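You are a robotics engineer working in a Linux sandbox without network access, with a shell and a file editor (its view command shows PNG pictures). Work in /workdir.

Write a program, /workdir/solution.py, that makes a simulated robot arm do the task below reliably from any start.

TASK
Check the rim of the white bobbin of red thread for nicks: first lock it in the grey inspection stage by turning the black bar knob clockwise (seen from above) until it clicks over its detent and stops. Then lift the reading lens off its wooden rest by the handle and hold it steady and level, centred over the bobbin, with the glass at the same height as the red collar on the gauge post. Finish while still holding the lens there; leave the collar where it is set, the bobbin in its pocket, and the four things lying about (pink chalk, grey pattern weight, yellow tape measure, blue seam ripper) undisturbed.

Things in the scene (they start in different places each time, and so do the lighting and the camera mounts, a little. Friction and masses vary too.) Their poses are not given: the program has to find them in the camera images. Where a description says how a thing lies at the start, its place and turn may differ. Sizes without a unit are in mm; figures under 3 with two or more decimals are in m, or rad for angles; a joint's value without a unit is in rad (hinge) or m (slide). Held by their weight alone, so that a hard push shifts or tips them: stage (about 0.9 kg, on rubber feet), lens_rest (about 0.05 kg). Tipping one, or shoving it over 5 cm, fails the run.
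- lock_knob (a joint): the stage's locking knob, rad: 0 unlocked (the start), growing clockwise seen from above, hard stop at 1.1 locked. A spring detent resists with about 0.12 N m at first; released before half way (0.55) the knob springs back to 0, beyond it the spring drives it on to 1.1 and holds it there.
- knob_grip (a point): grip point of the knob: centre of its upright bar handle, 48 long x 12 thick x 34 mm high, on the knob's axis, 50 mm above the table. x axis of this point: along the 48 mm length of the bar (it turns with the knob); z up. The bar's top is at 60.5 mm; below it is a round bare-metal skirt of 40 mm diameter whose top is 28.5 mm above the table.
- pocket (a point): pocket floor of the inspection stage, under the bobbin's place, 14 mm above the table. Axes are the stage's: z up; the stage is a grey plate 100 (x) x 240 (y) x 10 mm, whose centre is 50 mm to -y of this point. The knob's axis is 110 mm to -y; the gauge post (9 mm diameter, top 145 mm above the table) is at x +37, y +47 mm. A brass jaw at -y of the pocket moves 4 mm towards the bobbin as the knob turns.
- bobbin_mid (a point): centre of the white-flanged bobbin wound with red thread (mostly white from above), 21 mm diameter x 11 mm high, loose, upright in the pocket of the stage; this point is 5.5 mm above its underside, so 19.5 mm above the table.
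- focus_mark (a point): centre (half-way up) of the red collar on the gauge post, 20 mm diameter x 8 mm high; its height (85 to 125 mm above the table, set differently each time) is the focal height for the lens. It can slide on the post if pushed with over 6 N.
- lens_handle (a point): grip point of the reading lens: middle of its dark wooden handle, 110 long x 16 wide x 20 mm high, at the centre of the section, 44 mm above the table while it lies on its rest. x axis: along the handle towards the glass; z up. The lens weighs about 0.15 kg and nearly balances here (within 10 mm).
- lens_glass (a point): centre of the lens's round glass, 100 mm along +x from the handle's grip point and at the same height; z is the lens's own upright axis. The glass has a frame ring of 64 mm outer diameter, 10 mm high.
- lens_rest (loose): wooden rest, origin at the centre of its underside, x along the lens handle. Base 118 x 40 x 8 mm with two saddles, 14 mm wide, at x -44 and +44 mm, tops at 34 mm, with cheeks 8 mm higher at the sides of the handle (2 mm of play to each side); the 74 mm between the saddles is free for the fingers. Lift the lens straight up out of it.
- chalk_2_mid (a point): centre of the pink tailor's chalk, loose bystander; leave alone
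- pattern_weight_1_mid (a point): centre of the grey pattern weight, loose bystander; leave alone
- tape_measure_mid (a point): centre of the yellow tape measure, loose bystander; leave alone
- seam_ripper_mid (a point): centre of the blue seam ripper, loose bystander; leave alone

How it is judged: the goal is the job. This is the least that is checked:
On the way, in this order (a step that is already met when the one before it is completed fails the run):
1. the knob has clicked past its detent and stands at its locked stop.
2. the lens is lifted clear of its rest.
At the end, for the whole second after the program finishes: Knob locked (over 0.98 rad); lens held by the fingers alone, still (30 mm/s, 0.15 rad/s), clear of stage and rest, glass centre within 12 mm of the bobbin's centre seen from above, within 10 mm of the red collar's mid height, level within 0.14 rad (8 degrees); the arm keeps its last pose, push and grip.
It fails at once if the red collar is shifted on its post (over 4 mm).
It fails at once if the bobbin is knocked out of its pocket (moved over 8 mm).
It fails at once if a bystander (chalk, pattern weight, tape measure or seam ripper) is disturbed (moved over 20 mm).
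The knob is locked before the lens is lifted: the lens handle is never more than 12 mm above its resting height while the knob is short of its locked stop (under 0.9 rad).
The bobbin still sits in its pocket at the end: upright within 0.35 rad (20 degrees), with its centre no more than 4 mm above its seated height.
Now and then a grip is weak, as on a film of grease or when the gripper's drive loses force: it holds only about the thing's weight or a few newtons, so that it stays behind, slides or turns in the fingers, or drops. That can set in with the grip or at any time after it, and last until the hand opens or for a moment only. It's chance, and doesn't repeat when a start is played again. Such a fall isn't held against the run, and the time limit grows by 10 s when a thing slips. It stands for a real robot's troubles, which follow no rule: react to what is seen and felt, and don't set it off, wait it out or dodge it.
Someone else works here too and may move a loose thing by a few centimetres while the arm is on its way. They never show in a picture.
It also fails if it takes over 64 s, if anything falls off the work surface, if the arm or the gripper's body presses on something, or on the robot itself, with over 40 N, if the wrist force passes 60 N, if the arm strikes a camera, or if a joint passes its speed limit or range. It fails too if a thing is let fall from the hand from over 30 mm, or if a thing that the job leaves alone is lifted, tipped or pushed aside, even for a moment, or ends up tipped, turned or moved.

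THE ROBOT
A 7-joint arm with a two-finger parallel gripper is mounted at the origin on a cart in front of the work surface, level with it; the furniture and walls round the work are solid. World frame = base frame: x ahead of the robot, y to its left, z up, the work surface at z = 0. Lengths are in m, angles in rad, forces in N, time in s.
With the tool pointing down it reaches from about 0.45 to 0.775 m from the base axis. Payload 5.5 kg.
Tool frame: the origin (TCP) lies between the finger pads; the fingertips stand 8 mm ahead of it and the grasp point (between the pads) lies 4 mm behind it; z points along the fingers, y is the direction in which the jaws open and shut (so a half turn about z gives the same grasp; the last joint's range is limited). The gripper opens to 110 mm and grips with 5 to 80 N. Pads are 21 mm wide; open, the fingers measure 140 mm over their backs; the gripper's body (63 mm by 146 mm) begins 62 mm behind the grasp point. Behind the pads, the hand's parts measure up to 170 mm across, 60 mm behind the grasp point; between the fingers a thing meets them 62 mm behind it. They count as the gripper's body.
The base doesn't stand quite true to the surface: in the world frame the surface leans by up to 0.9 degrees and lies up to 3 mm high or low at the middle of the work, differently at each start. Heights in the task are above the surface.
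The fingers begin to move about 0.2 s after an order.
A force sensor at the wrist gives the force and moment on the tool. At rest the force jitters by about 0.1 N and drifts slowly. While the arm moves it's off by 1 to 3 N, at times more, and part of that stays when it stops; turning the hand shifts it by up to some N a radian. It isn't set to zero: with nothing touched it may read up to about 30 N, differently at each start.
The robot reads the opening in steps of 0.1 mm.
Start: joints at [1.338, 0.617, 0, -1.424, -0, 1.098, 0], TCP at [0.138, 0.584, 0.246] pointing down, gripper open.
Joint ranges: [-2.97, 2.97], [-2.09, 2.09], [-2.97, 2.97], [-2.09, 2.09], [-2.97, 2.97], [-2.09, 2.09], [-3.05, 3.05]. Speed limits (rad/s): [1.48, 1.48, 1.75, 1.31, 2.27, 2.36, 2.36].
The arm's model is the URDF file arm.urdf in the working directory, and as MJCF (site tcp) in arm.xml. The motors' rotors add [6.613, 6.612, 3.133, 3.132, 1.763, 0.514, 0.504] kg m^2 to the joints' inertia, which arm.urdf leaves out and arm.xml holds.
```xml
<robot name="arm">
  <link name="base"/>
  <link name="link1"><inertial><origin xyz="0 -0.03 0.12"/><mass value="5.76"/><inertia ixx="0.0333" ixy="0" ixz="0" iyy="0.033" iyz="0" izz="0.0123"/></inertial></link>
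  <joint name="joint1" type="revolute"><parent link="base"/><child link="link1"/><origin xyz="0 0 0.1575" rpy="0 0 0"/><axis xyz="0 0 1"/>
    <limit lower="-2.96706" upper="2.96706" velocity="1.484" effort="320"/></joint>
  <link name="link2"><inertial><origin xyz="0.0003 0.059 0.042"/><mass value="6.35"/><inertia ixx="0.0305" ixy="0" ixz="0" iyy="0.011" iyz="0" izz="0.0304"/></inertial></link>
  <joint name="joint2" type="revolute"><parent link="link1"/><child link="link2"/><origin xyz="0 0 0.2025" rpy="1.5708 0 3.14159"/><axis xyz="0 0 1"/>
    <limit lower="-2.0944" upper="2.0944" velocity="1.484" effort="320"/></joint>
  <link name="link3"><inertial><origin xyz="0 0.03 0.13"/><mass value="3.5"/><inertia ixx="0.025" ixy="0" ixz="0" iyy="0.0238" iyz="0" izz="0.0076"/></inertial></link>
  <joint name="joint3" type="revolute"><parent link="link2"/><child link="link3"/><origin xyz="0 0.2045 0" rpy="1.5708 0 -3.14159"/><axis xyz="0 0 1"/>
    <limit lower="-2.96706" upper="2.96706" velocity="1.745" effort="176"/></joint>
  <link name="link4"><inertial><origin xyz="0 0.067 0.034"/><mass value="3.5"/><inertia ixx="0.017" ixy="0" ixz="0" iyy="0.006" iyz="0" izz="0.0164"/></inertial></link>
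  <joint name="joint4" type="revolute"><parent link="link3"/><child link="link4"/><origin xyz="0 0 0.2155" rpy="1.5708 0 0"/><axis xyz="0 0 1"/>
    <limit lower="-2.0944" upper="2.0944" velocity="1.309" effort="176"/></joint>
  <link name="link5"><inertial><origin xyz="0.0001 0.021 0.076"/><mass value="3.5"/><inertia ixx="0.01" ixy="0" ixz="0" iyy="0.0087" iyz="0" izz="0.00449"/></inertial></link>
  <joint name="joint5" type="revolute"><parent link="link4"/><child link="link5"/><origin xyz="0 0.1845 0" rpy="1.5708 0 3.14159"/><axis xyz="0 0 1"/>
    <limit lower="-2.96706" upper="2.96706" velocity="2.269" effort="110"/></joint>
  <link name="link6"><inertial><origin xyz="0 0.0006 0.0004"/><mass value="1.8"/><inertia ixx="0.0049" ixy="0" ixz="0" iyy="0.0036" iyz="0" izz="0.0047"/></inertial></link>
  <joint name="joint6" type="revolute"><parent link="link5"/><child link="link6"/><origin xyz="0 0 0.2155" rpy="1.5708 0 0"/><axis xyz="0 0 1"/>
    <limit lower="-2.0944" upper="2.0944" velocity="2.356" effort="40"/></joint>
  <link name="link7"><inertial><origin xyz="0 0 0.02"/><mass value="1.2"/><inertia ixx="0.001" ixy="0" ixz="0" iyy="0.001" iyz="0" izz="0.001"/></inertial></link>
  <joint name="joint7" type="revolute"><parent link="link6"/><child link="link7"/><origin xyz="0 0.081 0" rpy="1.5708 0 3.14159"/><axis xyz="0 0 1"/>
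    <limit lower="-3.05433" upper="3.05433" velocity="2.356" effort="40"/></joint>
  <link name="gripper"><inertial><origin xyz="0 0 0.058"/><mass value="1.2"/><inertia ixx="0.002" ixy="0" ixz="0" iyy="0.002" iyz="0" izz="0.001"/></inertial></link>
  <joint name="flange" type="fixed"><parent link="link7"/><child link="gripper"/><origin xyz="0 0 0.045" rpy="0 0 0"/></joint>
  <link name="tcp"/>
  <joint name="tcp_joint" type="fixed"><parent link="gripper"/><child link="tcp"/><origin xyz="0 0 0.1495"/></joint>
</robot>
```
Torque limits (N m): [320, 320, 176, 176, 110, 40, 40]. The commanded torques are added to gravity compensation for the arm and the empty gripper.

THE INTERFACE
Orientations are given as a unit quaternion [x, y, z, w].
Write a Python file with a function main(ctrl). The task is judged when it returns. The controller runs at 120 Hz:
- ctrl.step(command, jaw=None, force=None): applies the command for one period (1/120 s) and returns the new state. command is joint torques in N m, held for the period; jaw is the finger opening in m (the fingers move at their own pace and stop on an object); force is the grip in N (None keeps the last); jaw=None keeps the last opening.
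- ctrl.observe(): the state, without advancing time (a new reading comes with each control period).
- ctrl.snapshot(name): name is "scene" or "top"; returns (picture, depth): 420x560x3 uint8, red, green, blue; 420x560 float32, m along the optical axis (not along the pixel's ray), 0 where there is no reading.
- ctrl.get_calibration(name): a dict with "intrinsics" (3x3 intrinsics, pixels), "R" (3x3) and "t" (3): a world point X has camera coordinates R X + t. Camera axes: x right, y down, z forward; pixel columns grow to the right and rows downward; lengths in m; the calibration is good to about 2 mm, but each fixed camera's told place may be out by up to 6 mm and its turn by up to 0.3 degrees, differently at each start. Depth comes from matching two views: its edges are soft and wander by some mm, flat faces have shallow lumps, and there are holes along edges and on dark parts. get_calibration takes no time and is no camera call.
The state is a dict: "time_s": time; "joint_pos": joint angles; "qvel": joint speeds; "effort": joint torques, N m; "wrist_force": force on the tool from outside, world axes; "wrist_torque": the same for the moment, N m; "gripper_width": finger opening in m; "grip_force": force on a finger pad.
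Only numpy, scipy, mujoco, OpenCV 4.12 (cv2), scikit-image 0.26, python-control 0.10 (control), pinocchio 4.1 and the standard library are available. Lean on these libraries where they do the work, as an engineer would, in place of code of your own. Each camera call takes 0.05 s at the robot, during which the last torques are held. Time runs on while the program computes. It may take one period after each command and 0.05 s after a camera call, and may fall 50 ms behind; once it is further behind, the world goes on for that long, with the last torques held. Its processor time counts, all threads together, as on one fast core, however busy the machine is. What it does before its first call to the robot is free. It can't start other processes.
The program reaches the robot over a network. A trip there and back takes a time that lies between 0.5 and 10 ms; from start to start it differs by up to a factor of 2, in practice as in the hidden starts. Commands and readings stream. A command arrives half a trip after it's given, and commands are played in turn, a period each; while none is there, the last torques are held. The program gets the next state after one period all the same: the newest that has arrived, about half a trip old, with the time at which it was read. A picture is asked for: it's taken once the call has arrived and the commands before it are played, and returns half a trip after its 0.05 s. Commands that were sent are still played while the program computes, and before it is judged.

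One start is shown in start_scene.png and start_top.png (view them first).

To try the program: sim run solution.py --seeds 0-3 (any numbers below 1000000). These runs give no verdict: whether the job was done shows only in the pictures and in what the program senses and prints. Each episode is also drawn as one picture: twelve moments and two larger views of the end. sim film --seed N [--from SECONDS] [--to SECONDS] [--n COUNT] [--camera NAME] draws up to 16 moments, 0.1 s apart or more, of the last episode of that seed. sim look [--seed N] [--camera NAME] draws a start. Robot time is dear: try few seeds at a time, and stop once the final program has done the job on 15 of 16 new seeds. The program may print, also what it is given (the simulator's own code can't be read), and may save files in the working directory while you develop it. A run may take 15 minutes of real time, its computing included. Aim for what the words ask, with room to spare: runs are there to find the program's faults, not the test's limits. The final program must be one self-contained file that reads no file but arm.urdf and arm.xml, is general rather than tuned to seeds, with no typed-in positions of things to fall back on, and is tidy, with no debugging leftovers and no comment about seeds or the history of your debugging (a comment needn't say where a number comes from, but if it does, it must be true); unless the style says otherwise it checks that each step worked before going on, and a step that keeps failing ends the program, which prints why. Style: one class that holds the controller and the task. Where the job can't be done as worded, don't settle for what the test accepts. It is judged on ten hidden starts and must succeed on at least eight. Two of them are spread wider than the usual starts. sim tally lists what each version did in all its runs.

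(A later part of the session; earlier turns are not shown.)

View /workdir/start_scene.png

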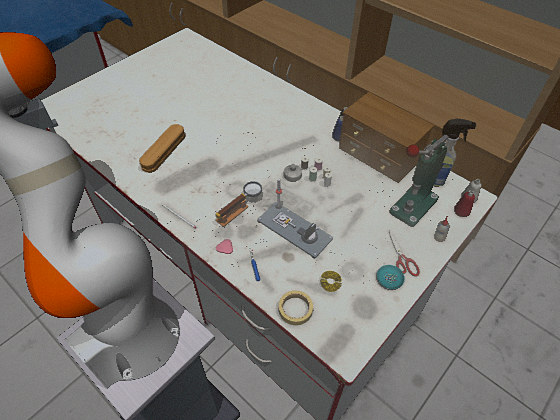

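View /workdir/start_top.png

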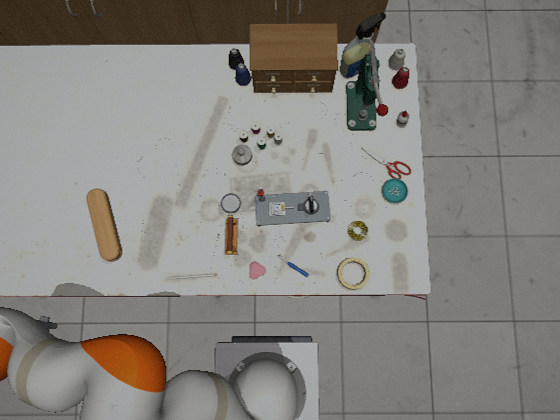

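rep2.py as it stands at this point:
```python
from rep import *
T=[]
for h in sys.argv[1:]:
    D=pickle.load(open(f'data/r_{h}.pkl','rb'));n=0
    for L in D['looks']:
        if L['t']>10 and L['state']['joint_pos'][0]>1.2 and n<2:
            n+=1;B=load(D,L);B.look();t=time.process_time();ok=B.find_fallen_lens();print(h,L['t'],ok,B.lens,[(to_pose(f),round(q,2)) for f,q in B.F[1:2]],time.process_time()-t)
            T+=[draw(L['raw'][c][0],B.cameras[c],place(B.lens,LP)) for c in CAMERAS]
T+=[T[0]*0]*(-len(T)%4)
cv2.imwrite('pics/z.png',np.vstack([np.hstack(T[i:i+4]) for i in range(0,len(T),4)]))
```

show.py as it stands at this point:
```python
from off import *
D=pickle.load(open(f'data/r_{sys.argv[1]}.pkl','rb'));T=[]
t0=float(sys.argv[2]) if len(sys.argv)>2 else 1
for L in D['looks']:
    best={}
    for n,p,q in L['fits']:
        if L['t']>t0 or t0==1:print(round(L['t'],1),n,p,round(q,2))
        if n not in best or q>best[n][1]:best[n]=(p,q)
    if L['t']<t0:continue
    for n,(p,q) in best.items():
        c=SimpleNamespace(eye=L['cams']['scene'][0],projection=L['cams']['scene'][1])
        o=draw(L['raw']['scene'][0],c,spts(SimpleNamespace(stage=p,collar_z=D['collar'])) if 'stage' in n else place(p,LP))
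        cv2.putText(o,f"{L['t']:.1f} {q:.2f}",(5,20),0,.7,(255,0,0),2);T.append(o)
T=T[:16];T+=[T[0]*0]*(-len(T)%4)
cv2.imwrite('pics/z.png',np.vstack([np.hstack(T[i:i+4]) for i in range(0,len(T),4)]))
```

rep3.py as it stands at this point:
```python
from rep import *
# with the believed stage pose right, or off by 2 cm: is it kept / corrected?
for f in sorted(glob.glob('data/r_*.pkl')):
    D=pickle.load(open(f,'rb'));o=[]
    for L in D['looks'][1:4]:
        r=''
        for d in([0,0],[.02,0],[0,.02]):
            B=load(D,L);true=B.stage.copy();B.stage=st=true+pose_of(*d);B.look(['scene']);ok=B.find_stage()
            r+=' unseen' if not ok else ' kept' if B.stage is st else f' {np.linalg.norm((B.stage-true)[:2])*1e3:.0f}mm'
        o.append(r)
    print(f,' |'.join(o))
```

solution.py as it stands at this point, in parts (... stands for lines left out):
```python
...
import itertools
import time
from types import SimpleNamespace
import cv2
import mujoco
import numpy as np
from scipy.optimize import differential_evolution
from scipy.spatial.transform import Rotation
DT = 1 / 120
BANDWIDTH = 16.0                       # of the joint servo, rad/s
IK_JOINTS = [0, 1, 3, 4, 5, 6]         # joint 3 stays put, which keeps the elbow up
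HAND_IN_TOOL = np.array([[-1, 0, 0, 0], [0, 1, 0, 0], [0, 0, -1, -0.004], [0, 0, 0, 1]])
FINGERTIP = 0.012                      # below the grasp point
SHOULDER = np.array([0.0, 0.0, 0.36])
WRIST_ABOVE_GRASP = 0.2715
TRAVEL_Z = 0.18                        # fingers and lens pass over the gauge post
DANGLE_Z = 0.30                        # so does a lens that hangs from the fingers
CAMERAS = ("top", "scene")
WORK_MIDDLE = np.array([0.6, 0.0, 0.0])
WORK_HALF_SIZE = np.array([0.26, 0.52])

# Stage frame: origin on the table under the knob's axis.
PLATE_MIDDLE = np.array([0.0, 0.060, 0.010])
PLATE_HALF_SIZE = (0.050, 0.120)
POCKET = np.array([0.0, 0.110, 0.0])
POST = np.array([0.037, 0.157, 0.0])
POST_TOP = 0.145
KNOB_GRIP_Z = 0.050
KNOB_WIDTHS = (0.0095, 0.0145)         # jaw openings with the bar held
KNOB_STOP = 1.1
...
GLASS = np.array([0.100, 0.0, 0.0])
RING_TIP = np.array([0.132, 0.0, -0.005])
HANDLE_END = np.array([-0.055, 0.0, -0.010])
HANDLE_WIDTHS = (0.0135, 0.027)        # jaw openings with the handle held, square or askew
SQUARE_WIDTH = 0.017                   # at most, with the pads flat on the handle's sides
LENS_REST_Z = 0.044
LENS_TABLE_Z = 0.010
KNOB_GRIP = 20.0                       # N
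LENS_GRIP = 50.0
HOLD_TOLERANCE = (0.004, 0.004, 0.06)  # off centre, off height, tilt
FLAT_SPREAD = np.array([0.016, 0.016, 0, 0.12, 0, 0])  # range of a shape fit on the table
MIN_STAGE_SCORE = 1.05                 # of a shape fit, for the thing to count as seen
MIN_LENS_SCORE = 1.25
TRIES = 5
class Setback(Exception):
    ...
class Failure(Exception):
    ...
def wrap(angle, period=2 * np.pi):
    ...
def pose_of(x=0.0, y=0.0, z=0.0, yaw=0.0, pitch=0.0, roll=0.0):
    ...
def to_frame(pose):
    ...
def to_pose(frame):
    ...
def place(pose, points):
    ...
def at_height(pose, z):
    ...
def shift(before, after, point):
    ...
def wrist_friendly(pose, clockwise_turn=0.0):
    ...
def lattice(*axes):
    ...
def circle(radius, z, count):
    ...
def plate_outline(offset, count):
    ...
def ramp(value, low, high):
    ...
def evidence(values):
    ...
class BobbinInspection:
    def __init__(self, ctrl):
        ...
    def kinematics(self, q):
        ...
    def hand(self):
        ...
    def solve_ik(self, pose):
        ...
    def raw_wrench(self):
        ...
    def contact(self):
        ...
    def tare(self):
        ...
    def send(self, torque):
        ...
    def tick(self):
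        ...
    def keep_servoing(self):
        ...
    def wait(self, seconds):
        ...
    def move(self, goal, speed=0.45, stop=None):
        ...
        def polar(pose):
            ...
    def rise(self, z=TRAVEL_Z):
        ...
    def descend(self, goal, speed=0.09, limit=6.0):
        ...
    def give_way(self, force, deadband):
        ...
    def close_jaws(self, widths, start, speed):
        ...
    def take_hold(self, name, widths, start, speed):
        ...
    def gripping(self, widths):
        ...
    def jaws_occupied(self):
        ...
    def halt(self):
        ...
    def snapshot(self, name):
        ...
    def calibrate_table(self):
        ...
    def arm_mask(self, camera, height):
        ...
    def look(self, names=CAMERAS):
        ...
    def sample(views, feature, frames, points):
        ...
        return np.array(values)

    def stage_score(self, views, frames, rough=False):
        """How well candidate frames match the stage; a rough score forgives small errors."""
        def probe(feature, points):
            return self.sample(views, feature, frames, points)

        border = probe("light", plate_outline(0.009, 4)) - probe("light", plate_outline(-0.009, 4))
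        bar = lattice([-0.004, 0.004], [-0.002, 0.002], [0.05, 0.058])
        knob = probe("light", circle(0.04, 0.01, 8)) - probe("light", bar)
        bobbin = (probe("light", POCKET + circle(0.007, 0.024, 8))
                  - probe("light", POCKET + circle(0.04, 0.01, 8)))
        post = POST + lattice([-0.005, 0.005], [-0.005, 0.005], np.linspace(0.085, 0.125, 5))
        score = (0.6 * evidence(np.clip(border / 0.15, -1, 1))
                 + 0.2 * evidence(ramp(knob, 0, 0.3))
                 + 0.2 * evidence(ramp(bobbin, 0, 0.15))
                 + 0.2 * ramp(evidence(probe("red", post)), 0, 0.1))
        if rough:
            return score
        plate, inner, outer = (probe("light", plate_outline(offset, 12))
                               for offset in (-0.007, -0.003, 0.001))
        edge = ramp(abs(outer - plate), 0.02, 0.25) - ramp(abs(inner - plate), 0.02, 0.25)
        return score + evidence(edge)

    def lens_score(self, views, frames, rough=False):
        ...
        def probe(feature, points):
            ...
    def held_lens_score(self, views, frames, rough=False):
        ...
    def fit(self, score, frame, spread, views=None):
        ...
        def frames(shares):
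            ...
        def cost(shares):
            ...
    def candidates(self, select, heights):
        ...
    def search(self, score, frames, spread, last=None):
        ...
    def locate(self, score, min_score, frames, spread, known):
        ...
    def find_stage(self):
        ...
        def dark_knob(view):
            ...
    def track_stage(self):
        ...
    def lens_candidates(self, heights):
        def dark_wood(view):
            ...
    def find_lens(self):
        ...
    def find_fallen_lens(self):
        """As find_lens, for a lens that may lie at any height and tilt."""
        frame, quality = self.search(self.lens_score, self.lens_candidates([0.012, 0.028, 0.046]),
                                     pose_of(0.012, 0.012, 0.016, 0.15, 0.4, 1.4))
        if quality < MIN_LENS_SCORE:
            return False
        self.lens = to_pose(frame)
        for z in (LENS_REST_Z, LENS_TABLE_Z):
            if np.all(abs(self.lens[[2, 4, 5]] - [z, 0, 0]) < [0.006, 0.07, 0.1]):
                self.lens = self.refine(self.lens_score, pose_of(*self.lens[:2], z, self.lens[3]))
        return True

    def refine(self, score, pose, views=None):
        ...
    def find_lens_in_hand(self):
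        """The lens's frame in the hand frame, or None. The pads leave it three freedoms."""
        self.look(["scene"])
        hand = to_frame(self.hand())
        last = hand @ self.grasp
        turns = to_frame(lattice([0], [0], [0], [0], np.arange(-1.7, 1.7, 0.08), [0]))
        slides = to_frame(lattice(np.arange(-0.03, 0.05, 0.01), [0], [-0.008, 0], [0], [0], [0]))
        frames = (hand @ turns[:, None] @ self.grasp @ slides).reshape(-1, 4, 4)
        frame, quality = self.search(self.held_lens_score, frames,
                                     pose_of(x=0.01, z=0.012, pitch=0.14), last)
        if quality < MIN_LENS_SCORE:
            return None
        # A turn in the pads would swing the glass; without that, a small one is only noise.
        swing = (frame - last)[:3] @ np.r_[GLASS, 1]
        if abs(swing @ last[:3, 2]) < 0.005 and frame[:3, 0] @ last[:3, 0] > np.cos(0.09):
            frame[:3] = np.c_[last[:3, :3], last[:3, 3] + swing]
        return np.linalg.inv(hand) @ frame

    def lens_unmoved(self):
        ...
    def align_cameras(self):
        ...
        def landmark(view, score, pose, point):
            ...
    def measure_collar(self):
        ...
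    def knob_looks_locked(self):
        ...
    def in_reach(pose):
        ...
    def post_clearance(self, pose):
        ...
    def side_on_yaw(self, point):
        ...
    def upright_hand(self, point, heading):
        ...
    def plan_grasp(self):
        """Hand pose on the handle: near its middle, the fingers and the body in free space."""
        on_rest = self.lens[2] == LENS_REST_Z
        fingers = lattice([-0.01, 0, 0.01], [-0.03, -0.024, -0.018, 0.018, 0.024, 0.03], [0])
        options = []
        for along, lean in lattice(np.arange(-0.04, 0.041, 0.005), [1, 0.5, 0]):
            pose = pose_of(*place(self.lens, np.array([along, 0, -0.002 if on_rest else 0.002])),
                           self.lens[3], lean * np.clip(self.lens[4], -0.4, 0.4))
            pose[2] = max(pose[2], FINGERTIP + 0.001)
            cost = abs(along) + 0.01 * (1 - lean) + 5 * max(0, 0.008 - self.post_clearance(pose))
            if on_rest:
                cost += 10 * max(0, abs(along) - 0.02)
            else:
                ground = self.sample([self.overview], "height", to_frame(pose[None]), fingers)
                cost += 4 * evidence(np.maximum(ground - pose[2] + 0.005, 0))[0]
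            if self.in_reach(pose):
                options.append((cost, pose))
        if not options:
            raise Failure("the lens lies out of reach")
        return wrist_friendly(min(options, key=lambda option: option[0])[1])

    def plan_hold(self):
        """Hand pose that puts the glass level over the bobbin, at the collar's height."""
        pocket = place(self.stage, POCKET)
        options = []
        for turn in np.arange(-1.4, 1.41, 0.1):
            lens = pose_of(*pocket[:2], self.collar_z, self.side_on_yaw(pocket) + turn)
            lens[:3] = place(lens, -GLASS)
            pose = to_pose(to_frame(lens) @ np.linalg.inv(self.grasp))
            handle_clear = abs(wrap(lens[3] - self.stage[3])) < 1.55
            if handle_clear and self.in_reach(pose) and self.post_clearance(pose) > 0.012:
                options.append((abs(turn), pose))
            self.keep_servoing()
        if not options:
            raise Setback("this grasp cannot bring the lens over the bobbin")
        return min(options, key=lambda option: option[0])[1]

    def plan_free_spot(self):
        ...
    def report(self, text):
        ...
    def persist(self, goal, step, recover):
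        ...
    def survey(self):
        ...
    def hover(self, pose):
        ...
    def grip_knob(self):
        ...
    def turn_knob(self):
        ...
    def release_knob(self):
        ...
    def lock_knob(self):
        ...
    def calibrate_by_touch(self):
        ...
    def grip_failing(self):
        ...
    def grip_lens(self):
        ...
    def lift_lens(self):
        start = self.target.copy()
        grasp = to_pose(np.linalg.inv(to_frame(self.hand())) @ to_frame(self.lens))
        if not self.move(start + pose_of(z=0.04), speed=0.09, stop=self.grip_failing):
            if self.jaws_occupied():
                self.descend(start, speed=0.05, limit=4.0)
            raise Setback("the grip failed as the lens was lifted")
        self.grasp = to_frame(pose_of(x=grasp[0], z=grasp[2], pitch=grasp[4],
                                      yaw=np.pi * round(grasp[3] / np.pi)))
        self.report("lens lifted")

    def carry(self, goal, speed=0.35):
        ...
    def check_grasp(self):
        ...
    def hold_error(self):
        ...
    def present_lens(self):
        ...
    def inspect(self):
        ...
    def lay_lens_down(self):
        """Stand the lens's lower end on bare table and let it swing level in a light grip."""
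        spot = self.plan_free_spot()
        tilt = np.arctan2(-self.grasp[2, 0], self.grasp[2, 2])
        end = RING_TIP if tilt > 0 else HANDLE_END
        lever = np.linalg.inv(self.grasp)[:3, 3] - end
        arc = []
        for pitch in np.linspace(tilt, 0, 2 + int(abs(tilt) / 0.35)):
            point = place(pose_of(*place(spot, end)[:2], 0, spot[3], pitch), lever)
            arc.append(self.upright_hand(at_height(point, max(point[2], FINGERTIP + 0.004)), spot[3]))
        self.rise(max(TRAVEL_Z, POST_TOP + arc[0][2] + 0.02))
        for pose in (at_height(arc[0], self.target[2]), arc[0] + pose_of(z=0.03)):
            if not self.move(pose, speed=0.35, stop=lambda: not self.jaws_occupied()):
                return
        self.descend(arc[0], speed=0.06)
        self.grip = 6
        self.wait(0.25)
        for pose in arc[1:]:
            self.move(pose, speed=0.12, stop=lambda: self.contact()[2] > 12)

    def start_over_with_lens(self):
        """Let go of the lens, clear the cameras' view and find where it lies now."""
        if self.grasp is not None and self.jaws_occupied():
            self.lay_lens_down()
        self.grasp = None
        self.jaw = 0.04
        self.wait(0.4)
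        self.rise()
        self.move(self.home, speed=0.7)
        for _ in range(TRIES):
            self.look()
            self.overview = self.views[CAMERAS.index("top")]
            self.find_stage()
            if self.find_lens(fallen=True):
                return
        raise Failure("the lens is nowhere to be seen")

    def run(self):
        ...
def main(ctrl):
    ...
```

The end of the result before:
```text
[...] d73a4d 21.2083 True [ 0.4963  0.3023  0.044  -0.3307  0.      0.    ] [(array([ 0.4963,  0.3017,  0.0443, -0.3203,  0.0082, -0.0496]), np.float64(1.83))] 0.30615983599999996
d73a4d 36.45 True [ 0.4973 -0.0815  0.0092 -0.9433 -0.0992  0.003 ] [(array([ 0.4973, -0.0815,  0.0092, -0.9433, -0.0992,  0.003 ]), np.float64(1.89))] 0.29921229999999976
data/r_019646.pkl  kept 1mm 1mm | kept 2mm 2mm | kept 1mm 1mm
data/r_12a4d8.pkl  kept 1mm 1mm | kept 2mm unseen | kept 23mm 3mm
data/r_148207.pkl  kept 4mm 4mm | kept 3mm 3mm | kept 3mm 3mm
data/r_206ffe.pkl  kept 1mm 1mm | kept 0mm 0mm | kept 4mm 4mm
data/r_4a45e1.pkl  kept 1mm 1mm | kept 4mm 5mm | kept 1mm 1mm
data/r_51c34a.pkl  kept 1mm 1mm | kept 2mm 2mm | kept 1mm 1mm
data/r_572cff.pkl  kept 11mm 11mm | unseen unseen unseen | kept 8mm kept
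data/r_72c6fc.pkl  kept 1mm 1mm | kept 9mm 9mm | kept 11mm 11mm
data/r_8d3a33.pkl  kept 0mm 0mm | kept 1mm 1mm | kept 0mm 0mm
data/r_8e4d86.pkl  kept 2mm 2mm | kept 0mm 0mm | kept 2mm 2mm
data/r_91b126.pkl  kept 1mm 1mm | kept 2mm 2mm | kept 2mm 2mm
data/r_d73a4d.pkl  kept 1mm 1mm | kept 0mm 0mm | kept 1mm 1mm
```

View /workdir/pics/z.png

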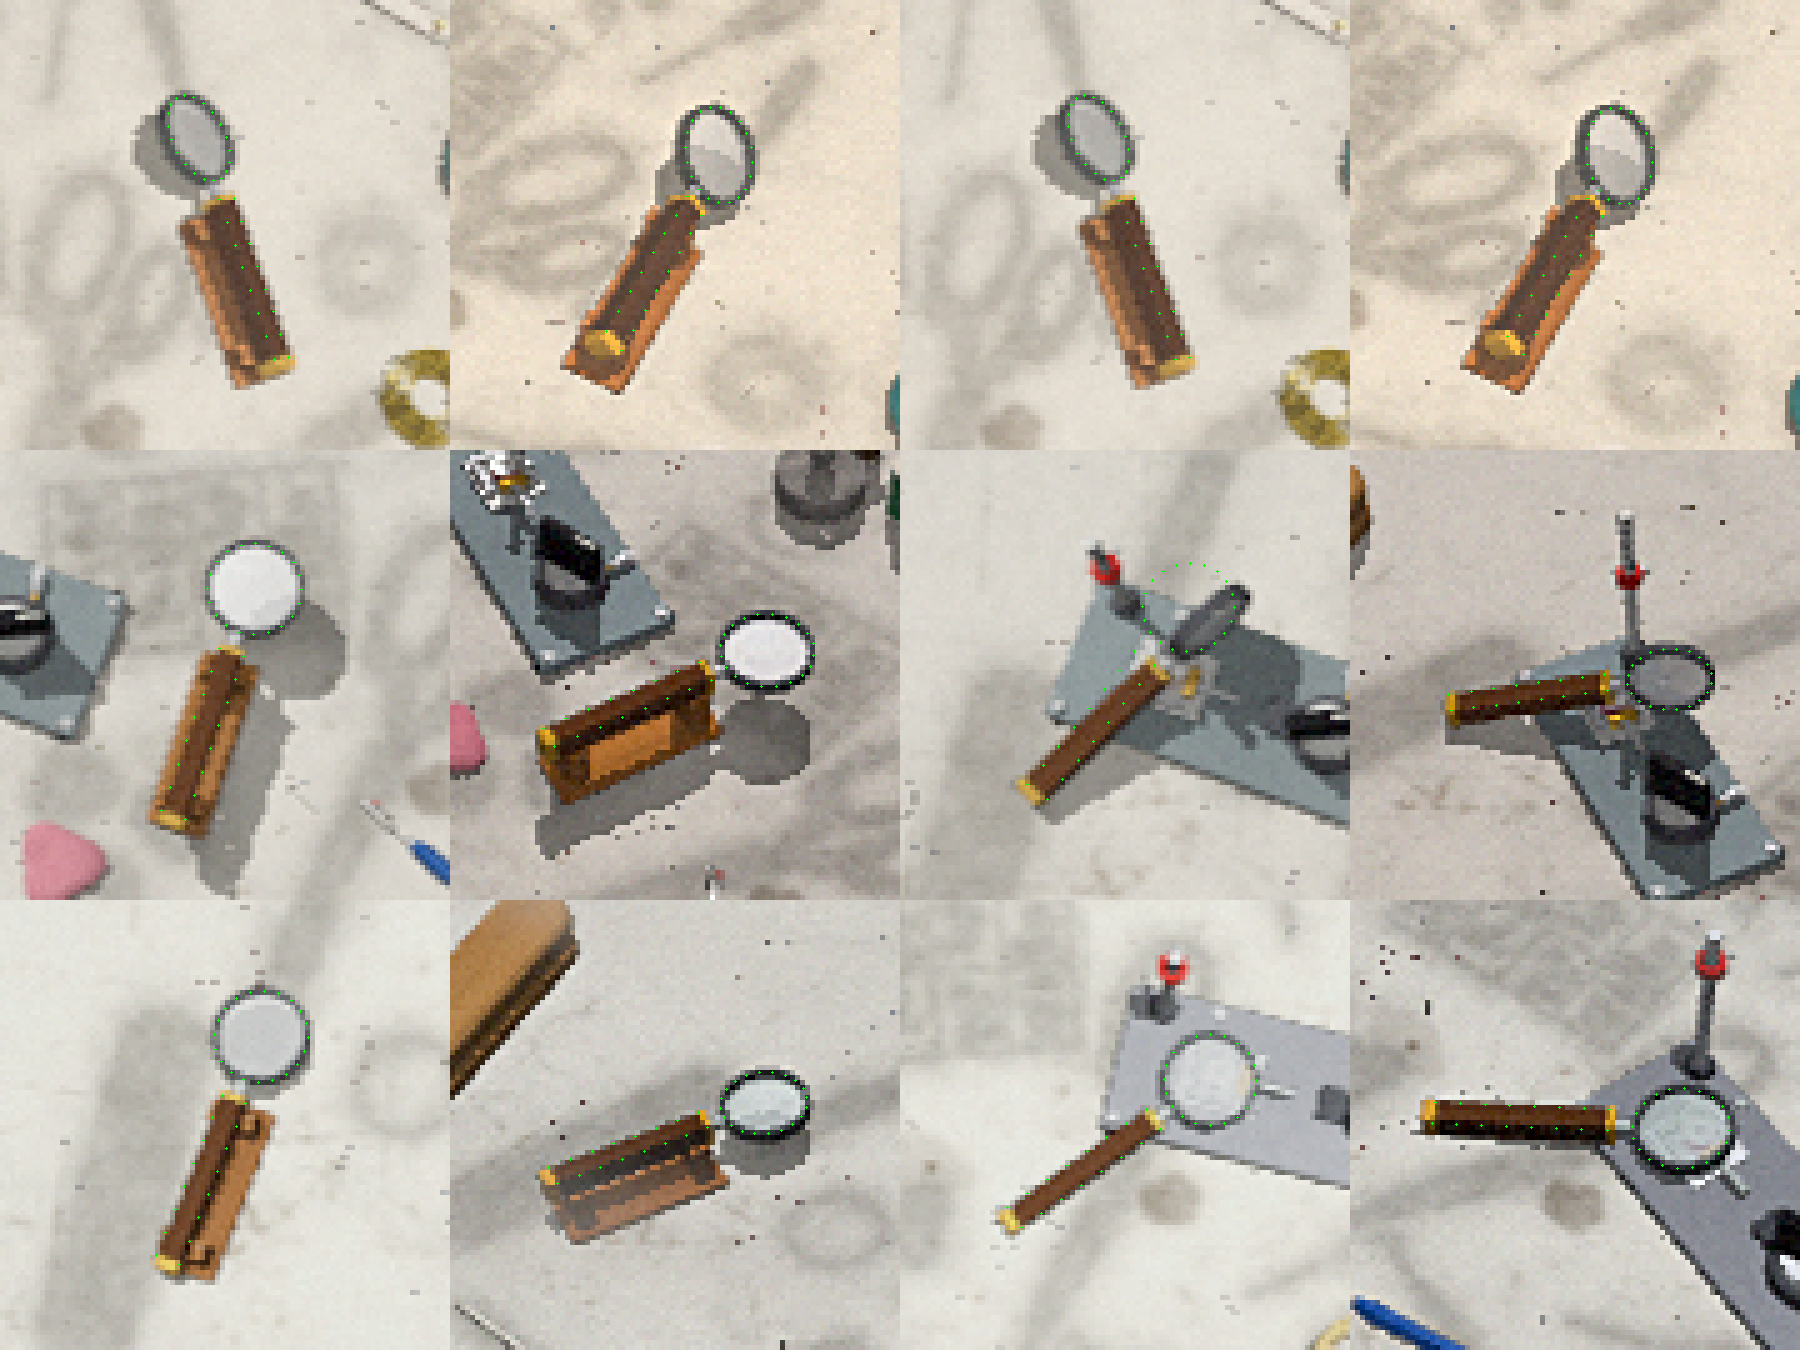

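```bash
cd /workdir; python3 - <<'E'
s=open('solution.py').read()
def rep(a,b):
    global s
    assert a in s,a
    s=s.replace(a,b)
def between(a,b,new):
    global s
    i=s.index(a);j=s.index(b,i);s=s[:i]+new+s[j:]
between("        frame, quality = self.search(self.lens_score, self.lens_c","        if quality < MIN_LENS_SCORE:\n            return False",'''        frame, _ = self.search(self.lens_score, self.lens_candidates([0.012, 0.028, 0.046]), FLAT_SPREAD)
        if frame is None:
            return False
        spread = pose_of(0.008, 0.018, 0.02, 0.3, 0.35, 0.6)
        fits = []
        for roll in (0, -0.7, 0.7, -1.2, 1.2):
            start, _ = self.fit(self.lens_score, frame @ to_frame(pose_of(roll=roll)), spread)
            fits.append(self.fit(self.lens_score, start, spread / 3))
        frame, quality = max(fits, key=lambda fit: fit[1])
''')
rep('''self.lens[3], lean * np.clip(self.lens[4], -0.4, 0.4))
            pose[2] = max(pose[2], FINGERTIP + 0.001)''','''self.lens[3], *(lean * np.clip(self.lens[4:], -MAX_LEAN, MAX_LEAN)))
            pose[2] = max(pose[2], FINGERTIP + 0.001 + 0.03 * abs(pose[5]))''')
rep("            if on_rest:\n                cost += 10","            cost += 5 * max(0, pose[2] - self.lens[2] + along * self.lens[4] - 0.005)\n            if on_rest:\n                cost += 10")
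rep("CAMERAS = (","MAX_LEAN = 0.5                         # of the hand, rad\nCAMERAS = (")
rep('''        self.grasp = to_frame(pose_of(x=grasp[0], z=grasp[2], pitch=grasp[4],
                                      yaw=np.pi * round(grasp[3] / np.pi)))''','''        askew = self.state["gripper_width"] > SQUARE_WIDTH
        self.grasp = to_frame(pose_of(grasp[0], 0, grasp[2], np.pi * round(grasp[3] / np.pi),
                                      grasp[4], np.clip(grasp[5], -1.4, 1.4) if askew else 0))''')
between("        tilt = np.arctan2(-self.grasp[2, 0]","    def start_over",'''        facing = np.sign(self.grasp[1, 1])
        tilt = np.arctan2(-self.grasp[2, 0], facing * self.grasp[0, 0])
        righting_roll = np.clip(np.arcsin(self.grasp[1, 2]), -MAX_LEAN, MAX_LEAN)
        end = RING_TIP if tilt > 0 else HANDLE_END
        lever = np.linalg.inv(self.grasp)[:3, 3] - end
        arc = []
        for pitch in np.linspace(tilt, 0, 2 + int(abs(tilt) / 0.35)):
            point = place(pose_of(*place(spot, end)[:2], 0, spot[3], pitch), lever)
            point[2] = max(point[2], FINGERTIP + 0.004)
            arc.append(self.upright_hand(point, spot[3]) + pose_of(roll=righting_roll))
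        self.rise(max(TRAVEL_Z, POST_TOP + arc[0][2] + 0.02))
        for pose in (at_height(arc[0], self.target[2]), arc[0] + pose_of(z=0.03)):
            if not self.move(pose, speed=0.35, stop=lambda: not self.jaws_occupied()):
                return
        self.descend(arc[0], speed=0.05, limit=3.0)
        if self.state["gripper_width"] < SQUARE_WIDTH:
            self.grip = 6
            self.wait(0.25)
            for pose in arc[1:]:
                self.move(pose, speed=0.12, stop=lambda: self.contact()[2] > 12)

''')
rep("self.find_lens(fallen=True)","self.find_fallen_lens()")
open('solution.py','w').write(s)
E
export OMP_NUM_THREADS=1; python3 rep2.py 51c34a 572cff d73a4d | cut -c1-90,170-; python3 show.py 572cff | awk '$1<22' | grep stage
```

View /workdir/pics/z.png

```text
51c34a 25.3 True [ 0.5599 -0.2312  0.043   0.2071 -0.0287  0.8071] [(array([ 0.5584, -0.23
51c34a 25.8917 True [ 0.5606 -0.2323  0.0405  0.2193 -0.0469  0.8135] [(array([ 0.5579, -0999
572cff 20.9833 True [ 0.4991  0.0097  0.044  -0.3121  0.      0.    ] [(array([ 0.4986,  0
572cff 34.5083 True [ 0.5707  0.2852  0.0288 -0.8342 -0.1297  1.6662] [(array([ 0.5715,  0
d73a4d 21.2083 True [ 0.4963  0.3022  0.044  -0.328   0.      0.    ] [(array([ 0.4958,  09984
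d73a4d 36.45 True [ 0.4971 -0.0817  0.0095 -0.9423 -0.0999 -0.0074] [(array([ 0.4969, -0.09
0.4 stage_score [ 0.5698  0.1354  0.     -0.3342  0.      0.    ] 1.6
0.4 stage_score [ 0.5698  0.1354  0.     -0.3342  0.      0.    ] 1.6
0.4 stage_score [ 0.5696  0.1362  0.     -0.3373  0.      0.    ] 1.71
0.4 stage_score [ 0.5698  0.135   0.     -0.3334  0.      0.    ] 1.52
0.4 stage_score [ 0.5698  0.1357  0.     -0.3333  0.      0.    ] 1.6
0.4 stage_score [ 0.5697  0.1357  0.     -0.3349  0.      0.    ] 1.6
0.4 stage_score [ 0.5698  0.1357  0.     -0.3333  0.      0.    ] 1.6
2.8 stage_score [ 0.5698  0.1351  0.     -0.3321  0.      0.    ] 1.5
2.8 stage_score [ 0.5714  0.1344  0.     -0.3151  0.      0.    ] 1.5
2.8 stage_score [ 0.5698  0.1351  0.     -0.3321  0.      0.    ] 1.5
4.8 stage_score [ 0.571   0.136   0.     -0.3364  0.      0.    ] 1.03
4.8 stage_score [ 0.5658  0.1205  0.     -0.3302  0.      0.    ] 1.04
11.1 stage_score [ 0.5669  0.1315  0.     -0.3296  0.      0.    ] 1.5
11.1 stage_score [ 0.5596  0.1358  0.     -0.3781  0.      0.    ] 1.31
11.1 stage_score [ 0.5668  0.1315  0.     -0.33    0.      0.    ] 1.5
12.9 stage_score [ 0.5723  0.1354  0.     -0.3304  0.      0.    ] 1.59
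12.9 stage_score [ 0.5719  0.1344  0.     -0.3331  0.      0.    ] 1.59
12.9 stage_score [ 0.5723  0.1354  0.     -0.3304  0.      0.    ] 1.59
21.0 stage_score [ 0.5709  0.1348  0.     -0.3418  0.      0.    ] 1.64
21.0 stage_score [ 0.5709  0.1349  0.     -0.3418  0.      0.    ] 1.64
21.0 stage_score [ 0.5708  0.1349  0.     -0.3424  0.      0.    ] 1.64
```

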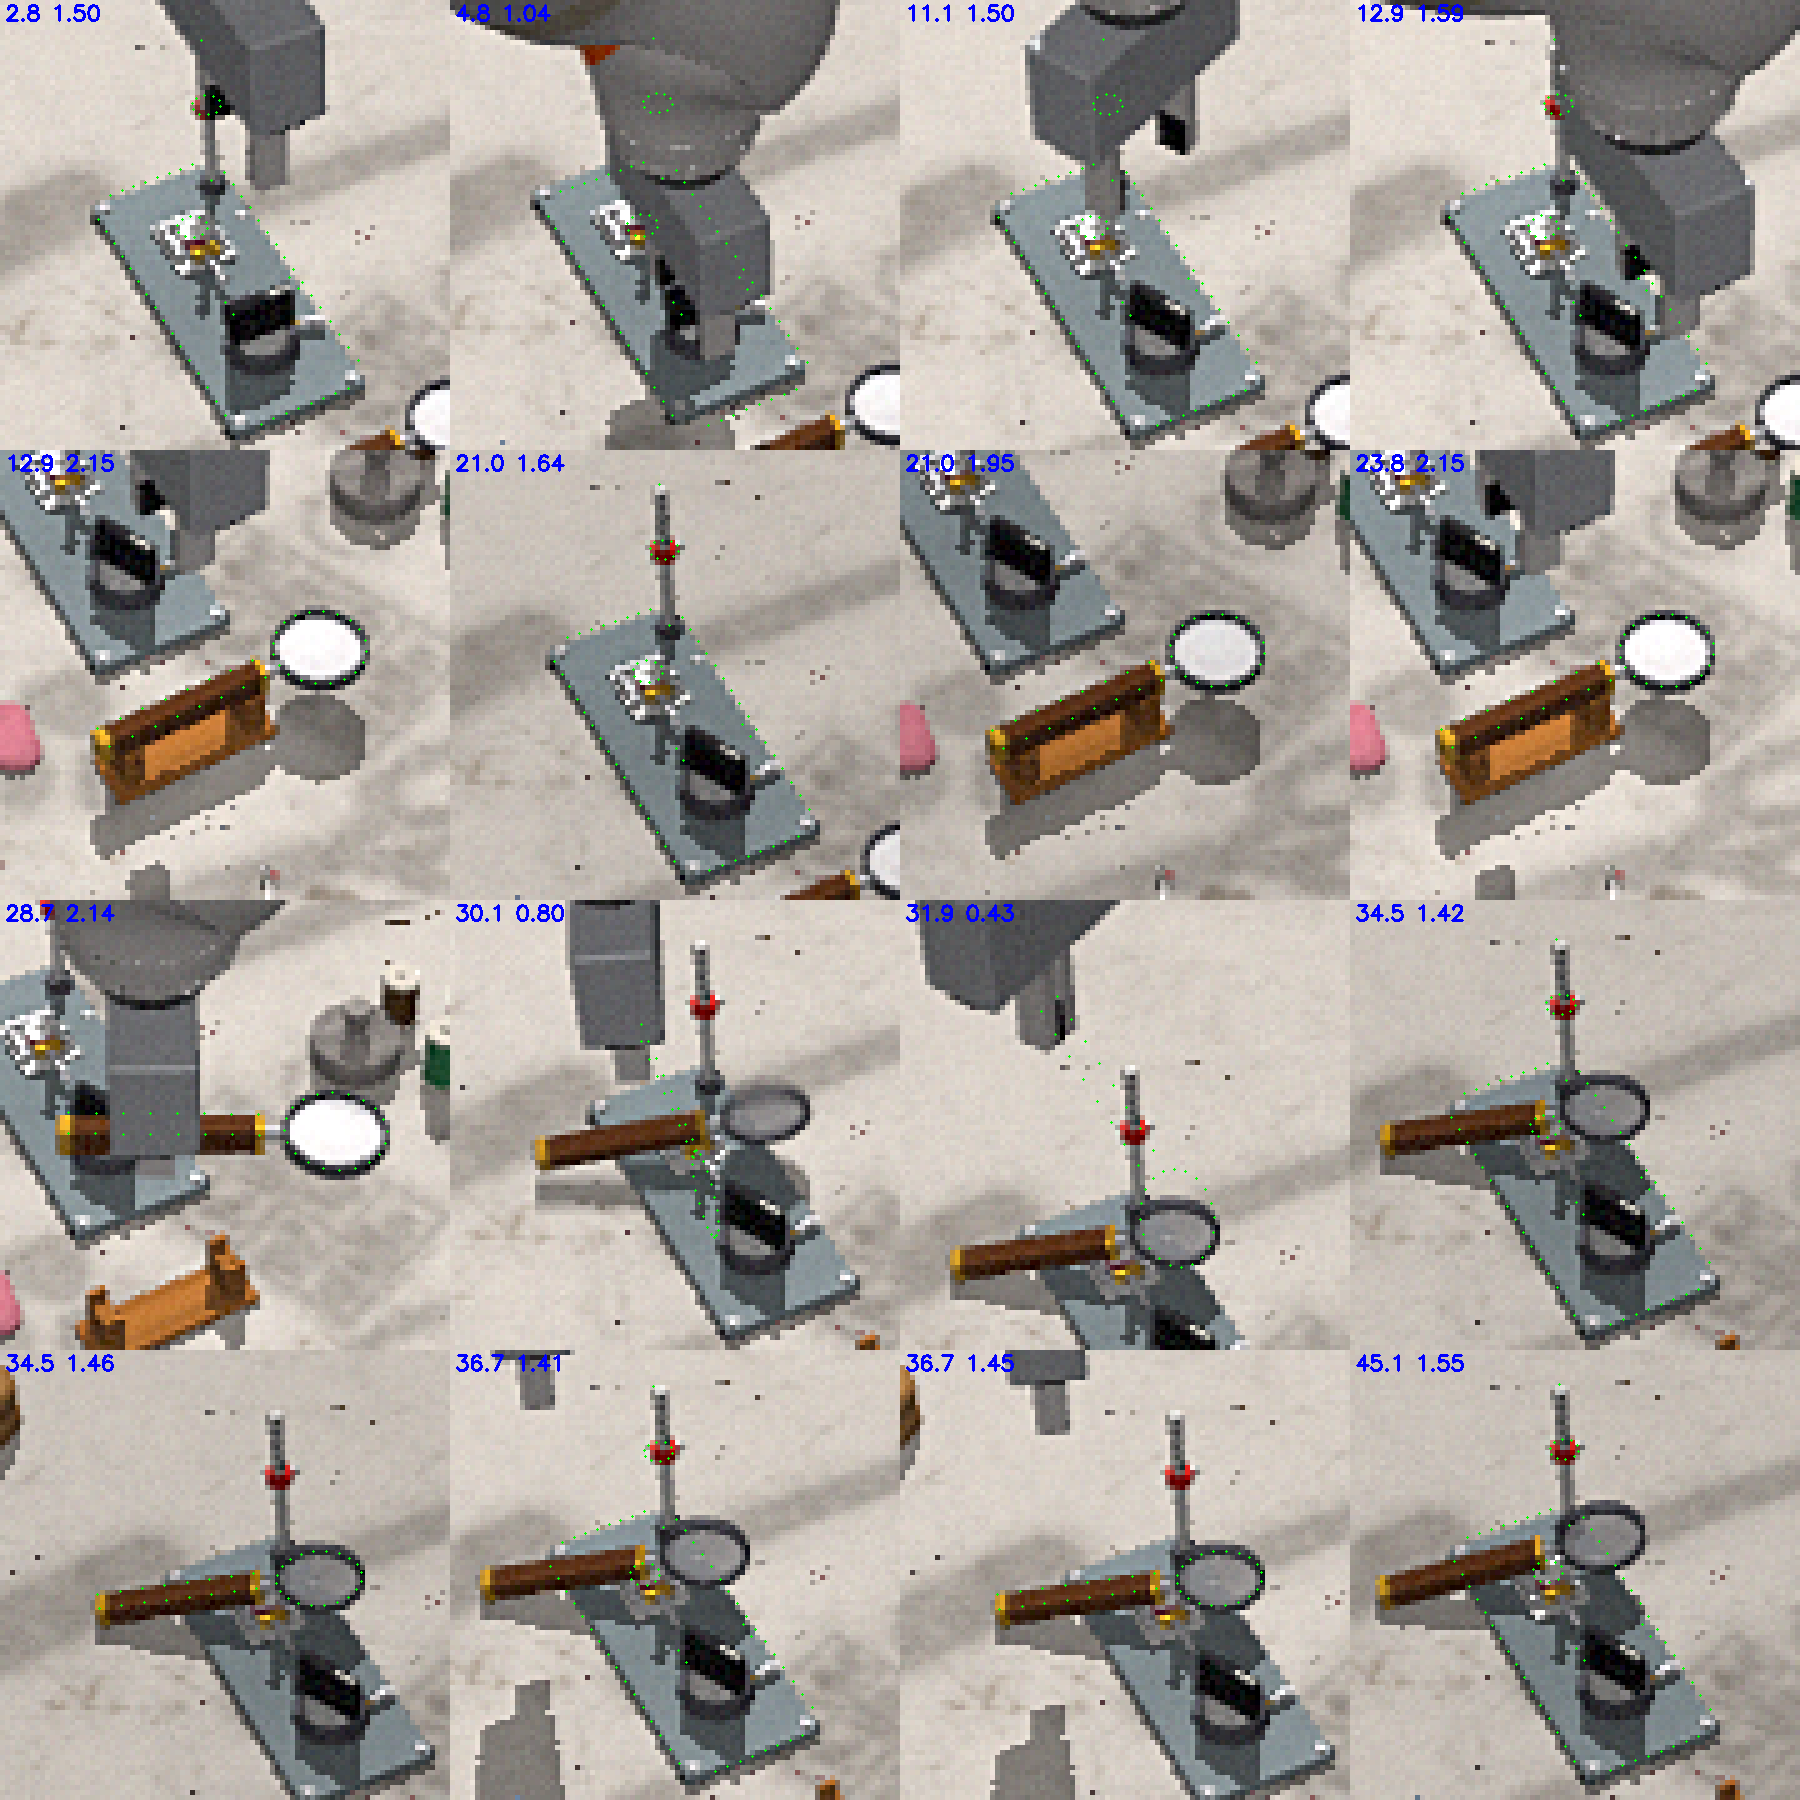

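```bash
cd /workdir; python3 - <<'E'
s=open('solution.py').read()
def rep(a,b):
    global s
    assert a in s,a
    s=s.replace(a,b)
rep('plate_outline(0.009, 4)','plate_outline(0.016, 4)')
rep('''self.lens[3], *(lean * np.clip(self.lens[4:], -MAX_LEAN, MAX_LEAN)))''','''self.lens[3], *(lean * tilts))''')
rep('''        options = []
        for along, lean''','''        on_edge = abs(self.lens[5]) > 1.15
        tilts = np.clip([self.lens[4], 0 if on_edge else self.lens[5]], -MAX_LEAN, MAX_LEAN)
        options = []
        for along, lean''')
rep('''                options.append((cost, pose))
''','''                options.append((cost, pose))
            self.keep_servoing()
''')
open('solution.py','w').write(s)
E
export OMP_NUM_THREADS=1; python3 rep3.py
cat > inj.sh <<'E'
# usage: inj.sh seed delay duration statement
(cat solution.py tail.py; cat <<F
def INJECT(s):
    if s.inj is None and s.grasp is not None: s.inj=s.state['time_s']+$2
    if s.inj is not None and s.grasp is None: s.inj=-99
    if s.inj is not None and 0<s.state['time_s']-s.inj<$3: $4
F
) > inj_$1.py; sim run inj_$1.py --seeds $1
E
bash inj.sh 10 0.2 0.25 s.jaw=0.021; bash inj.sh 11 2.0 0.25 s.jaw=0.021; bash inj.sh 14 1.8 30 s.grip=5;  bash inj.sh 13 1.2 0.035 s.jaw=0.018
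```

```text
data/r_019646.pkl  kept 1mm 1mm | kept 3mm 3mm | kept 0mm 0mm
data/r_12a4d8.pkl  kept 4mm 4mm | kept unseen unseen | kept 17mm 6mm
data/r_148207.pkl  kept 7mm 7mm | kept 2mm 2mm | kept 3mm 3mm
data/r_206ffe.pkl  kept 1mm 1mm | kept 0mm 0mm | kept 5mm 5mm
data/r_4a45e1.pkl  kept 1mm 1mm | kept 4mm 4mm | kept 1mm 1mm
data/r_51c34a.pkl  kept 1mm 1mm | kept 5mm 5mm | kept 1mm 1mm
data/r_572cff.pkl  kept 1mm 1mm | kept 1mm unseen | kept 5mm 5mm
data/r_72c6fc.pkl  kept 1mm 1mm | kept 9mm 9mm | kept 11mm 11mm
data/r_8d3a33.pkl  kept 5mm 5mm | kept 1mm 1mm | kept 1mm 1mm
data/r_8e4d86.pkl  kept 2mm 2mm | kept 0mm 0mm | kept 2mm 2mm
data/r_91b126.pkl  kept 1mm 1mm | kept 2mm 2mm | kept 2mm 2mm
data/r_d73a4d.pkl  kept 2mm 2mm | kept 1mm 1mm | kept 1mm 1mm
seed 10: ran (29.42 s, 0.12 s of it while the program computed)
  peaks (forces smoothed over 0.04 s; joint_speed as a share of its limit): {'wrist_N': 5.2, 'joint_speed': 0.78}
  printed:
      0.7 s  stage and lens found; the collar is at 121 mm
     11.1 s  knob locked; its stop was felt at 1.11 rad
     11.1 s  cameras corrected by 6.2 mm
     17.7 s  lens lifted
     18.6 s  the lens has dropped
     27.5 s  giving up: the lens is nowhere to be seen
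    log 51c34a
seed 10 drawn, picture: /workdir/pics/film_22_10.png
1 run
seed 11: ran (35.93 s, 0.13 s of it while the program computed)
  peaks (forces smoothed over 0.04 s; joint_speed as a share of its limit): {'wrist_N': 5.71, 'joint_speed': 0.78}
  printed:
      0.7 s  stage and lens found; the collar is at 87 mm
     11.3 s  knob locked; its stop was felt at 1.12 rad
     11.3 s  cameras corrected by 5.2 mm
     17.1 s  lens lifted
     19.8 s  the lens has dropped
     30.2 s  lens lifted
     34.5 s  holding the lens: 0.8 mm off centre, 0.6 mm off height, tilt 0.000 rad
    log 572cff
seed 11 drawn, picture: /workdir/pics/film_23_11.png
1 run
seed 14: ran (41.57 s, 0.24 s of it while the program computed)
  peaks (forces smoothed over 0.04 s; joint_speed as a share of its limit): {'wrist_N': 5.75, 'joint_speed': 0.78}
  printed:
      0.7 s  stage and lens found; the collar is at 126 mm
     12.3 s  knob locked; its stop was felt at 1.11 rad
     12.3 s  cameras corrected by 8.3 mm
     17.8 s  lens lifted
     20.1 s  the grip has gone weak
     34.8 s  lens lifted
     40.1 s  holding the lens: 1.1 mm off centre, 0.5 mm off height, tilt 0.000 rad
    log e908c0
seed 14 drawn, picture: /workdir/pics/film_24_14.png
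1 run
seed 13: ran (22.88 s, 0.1 s of it while the program computed)
  peaks (forces smoothed over 0.04 s; joint_speed as a share of its limit): {'wrist_N': 5.42, 'joint_speed': 0.77}
  printed:
      0.7 s  stage and lens found; the collar is at 115 mm
     11.6 s  knob locked; its stop was felt at 1.10 rad
     11.6 s  cameras corrected by 3.1 mm
     17.0 s  lens lifted
     21.5 s  holding the lens: 0.7 mm off centre, 0.0 mm off height, tilt 0.000 rad
    log 72c6fc
seed 13 drawn, picture: /workdir/pics/film_25_13.png
1 run
```

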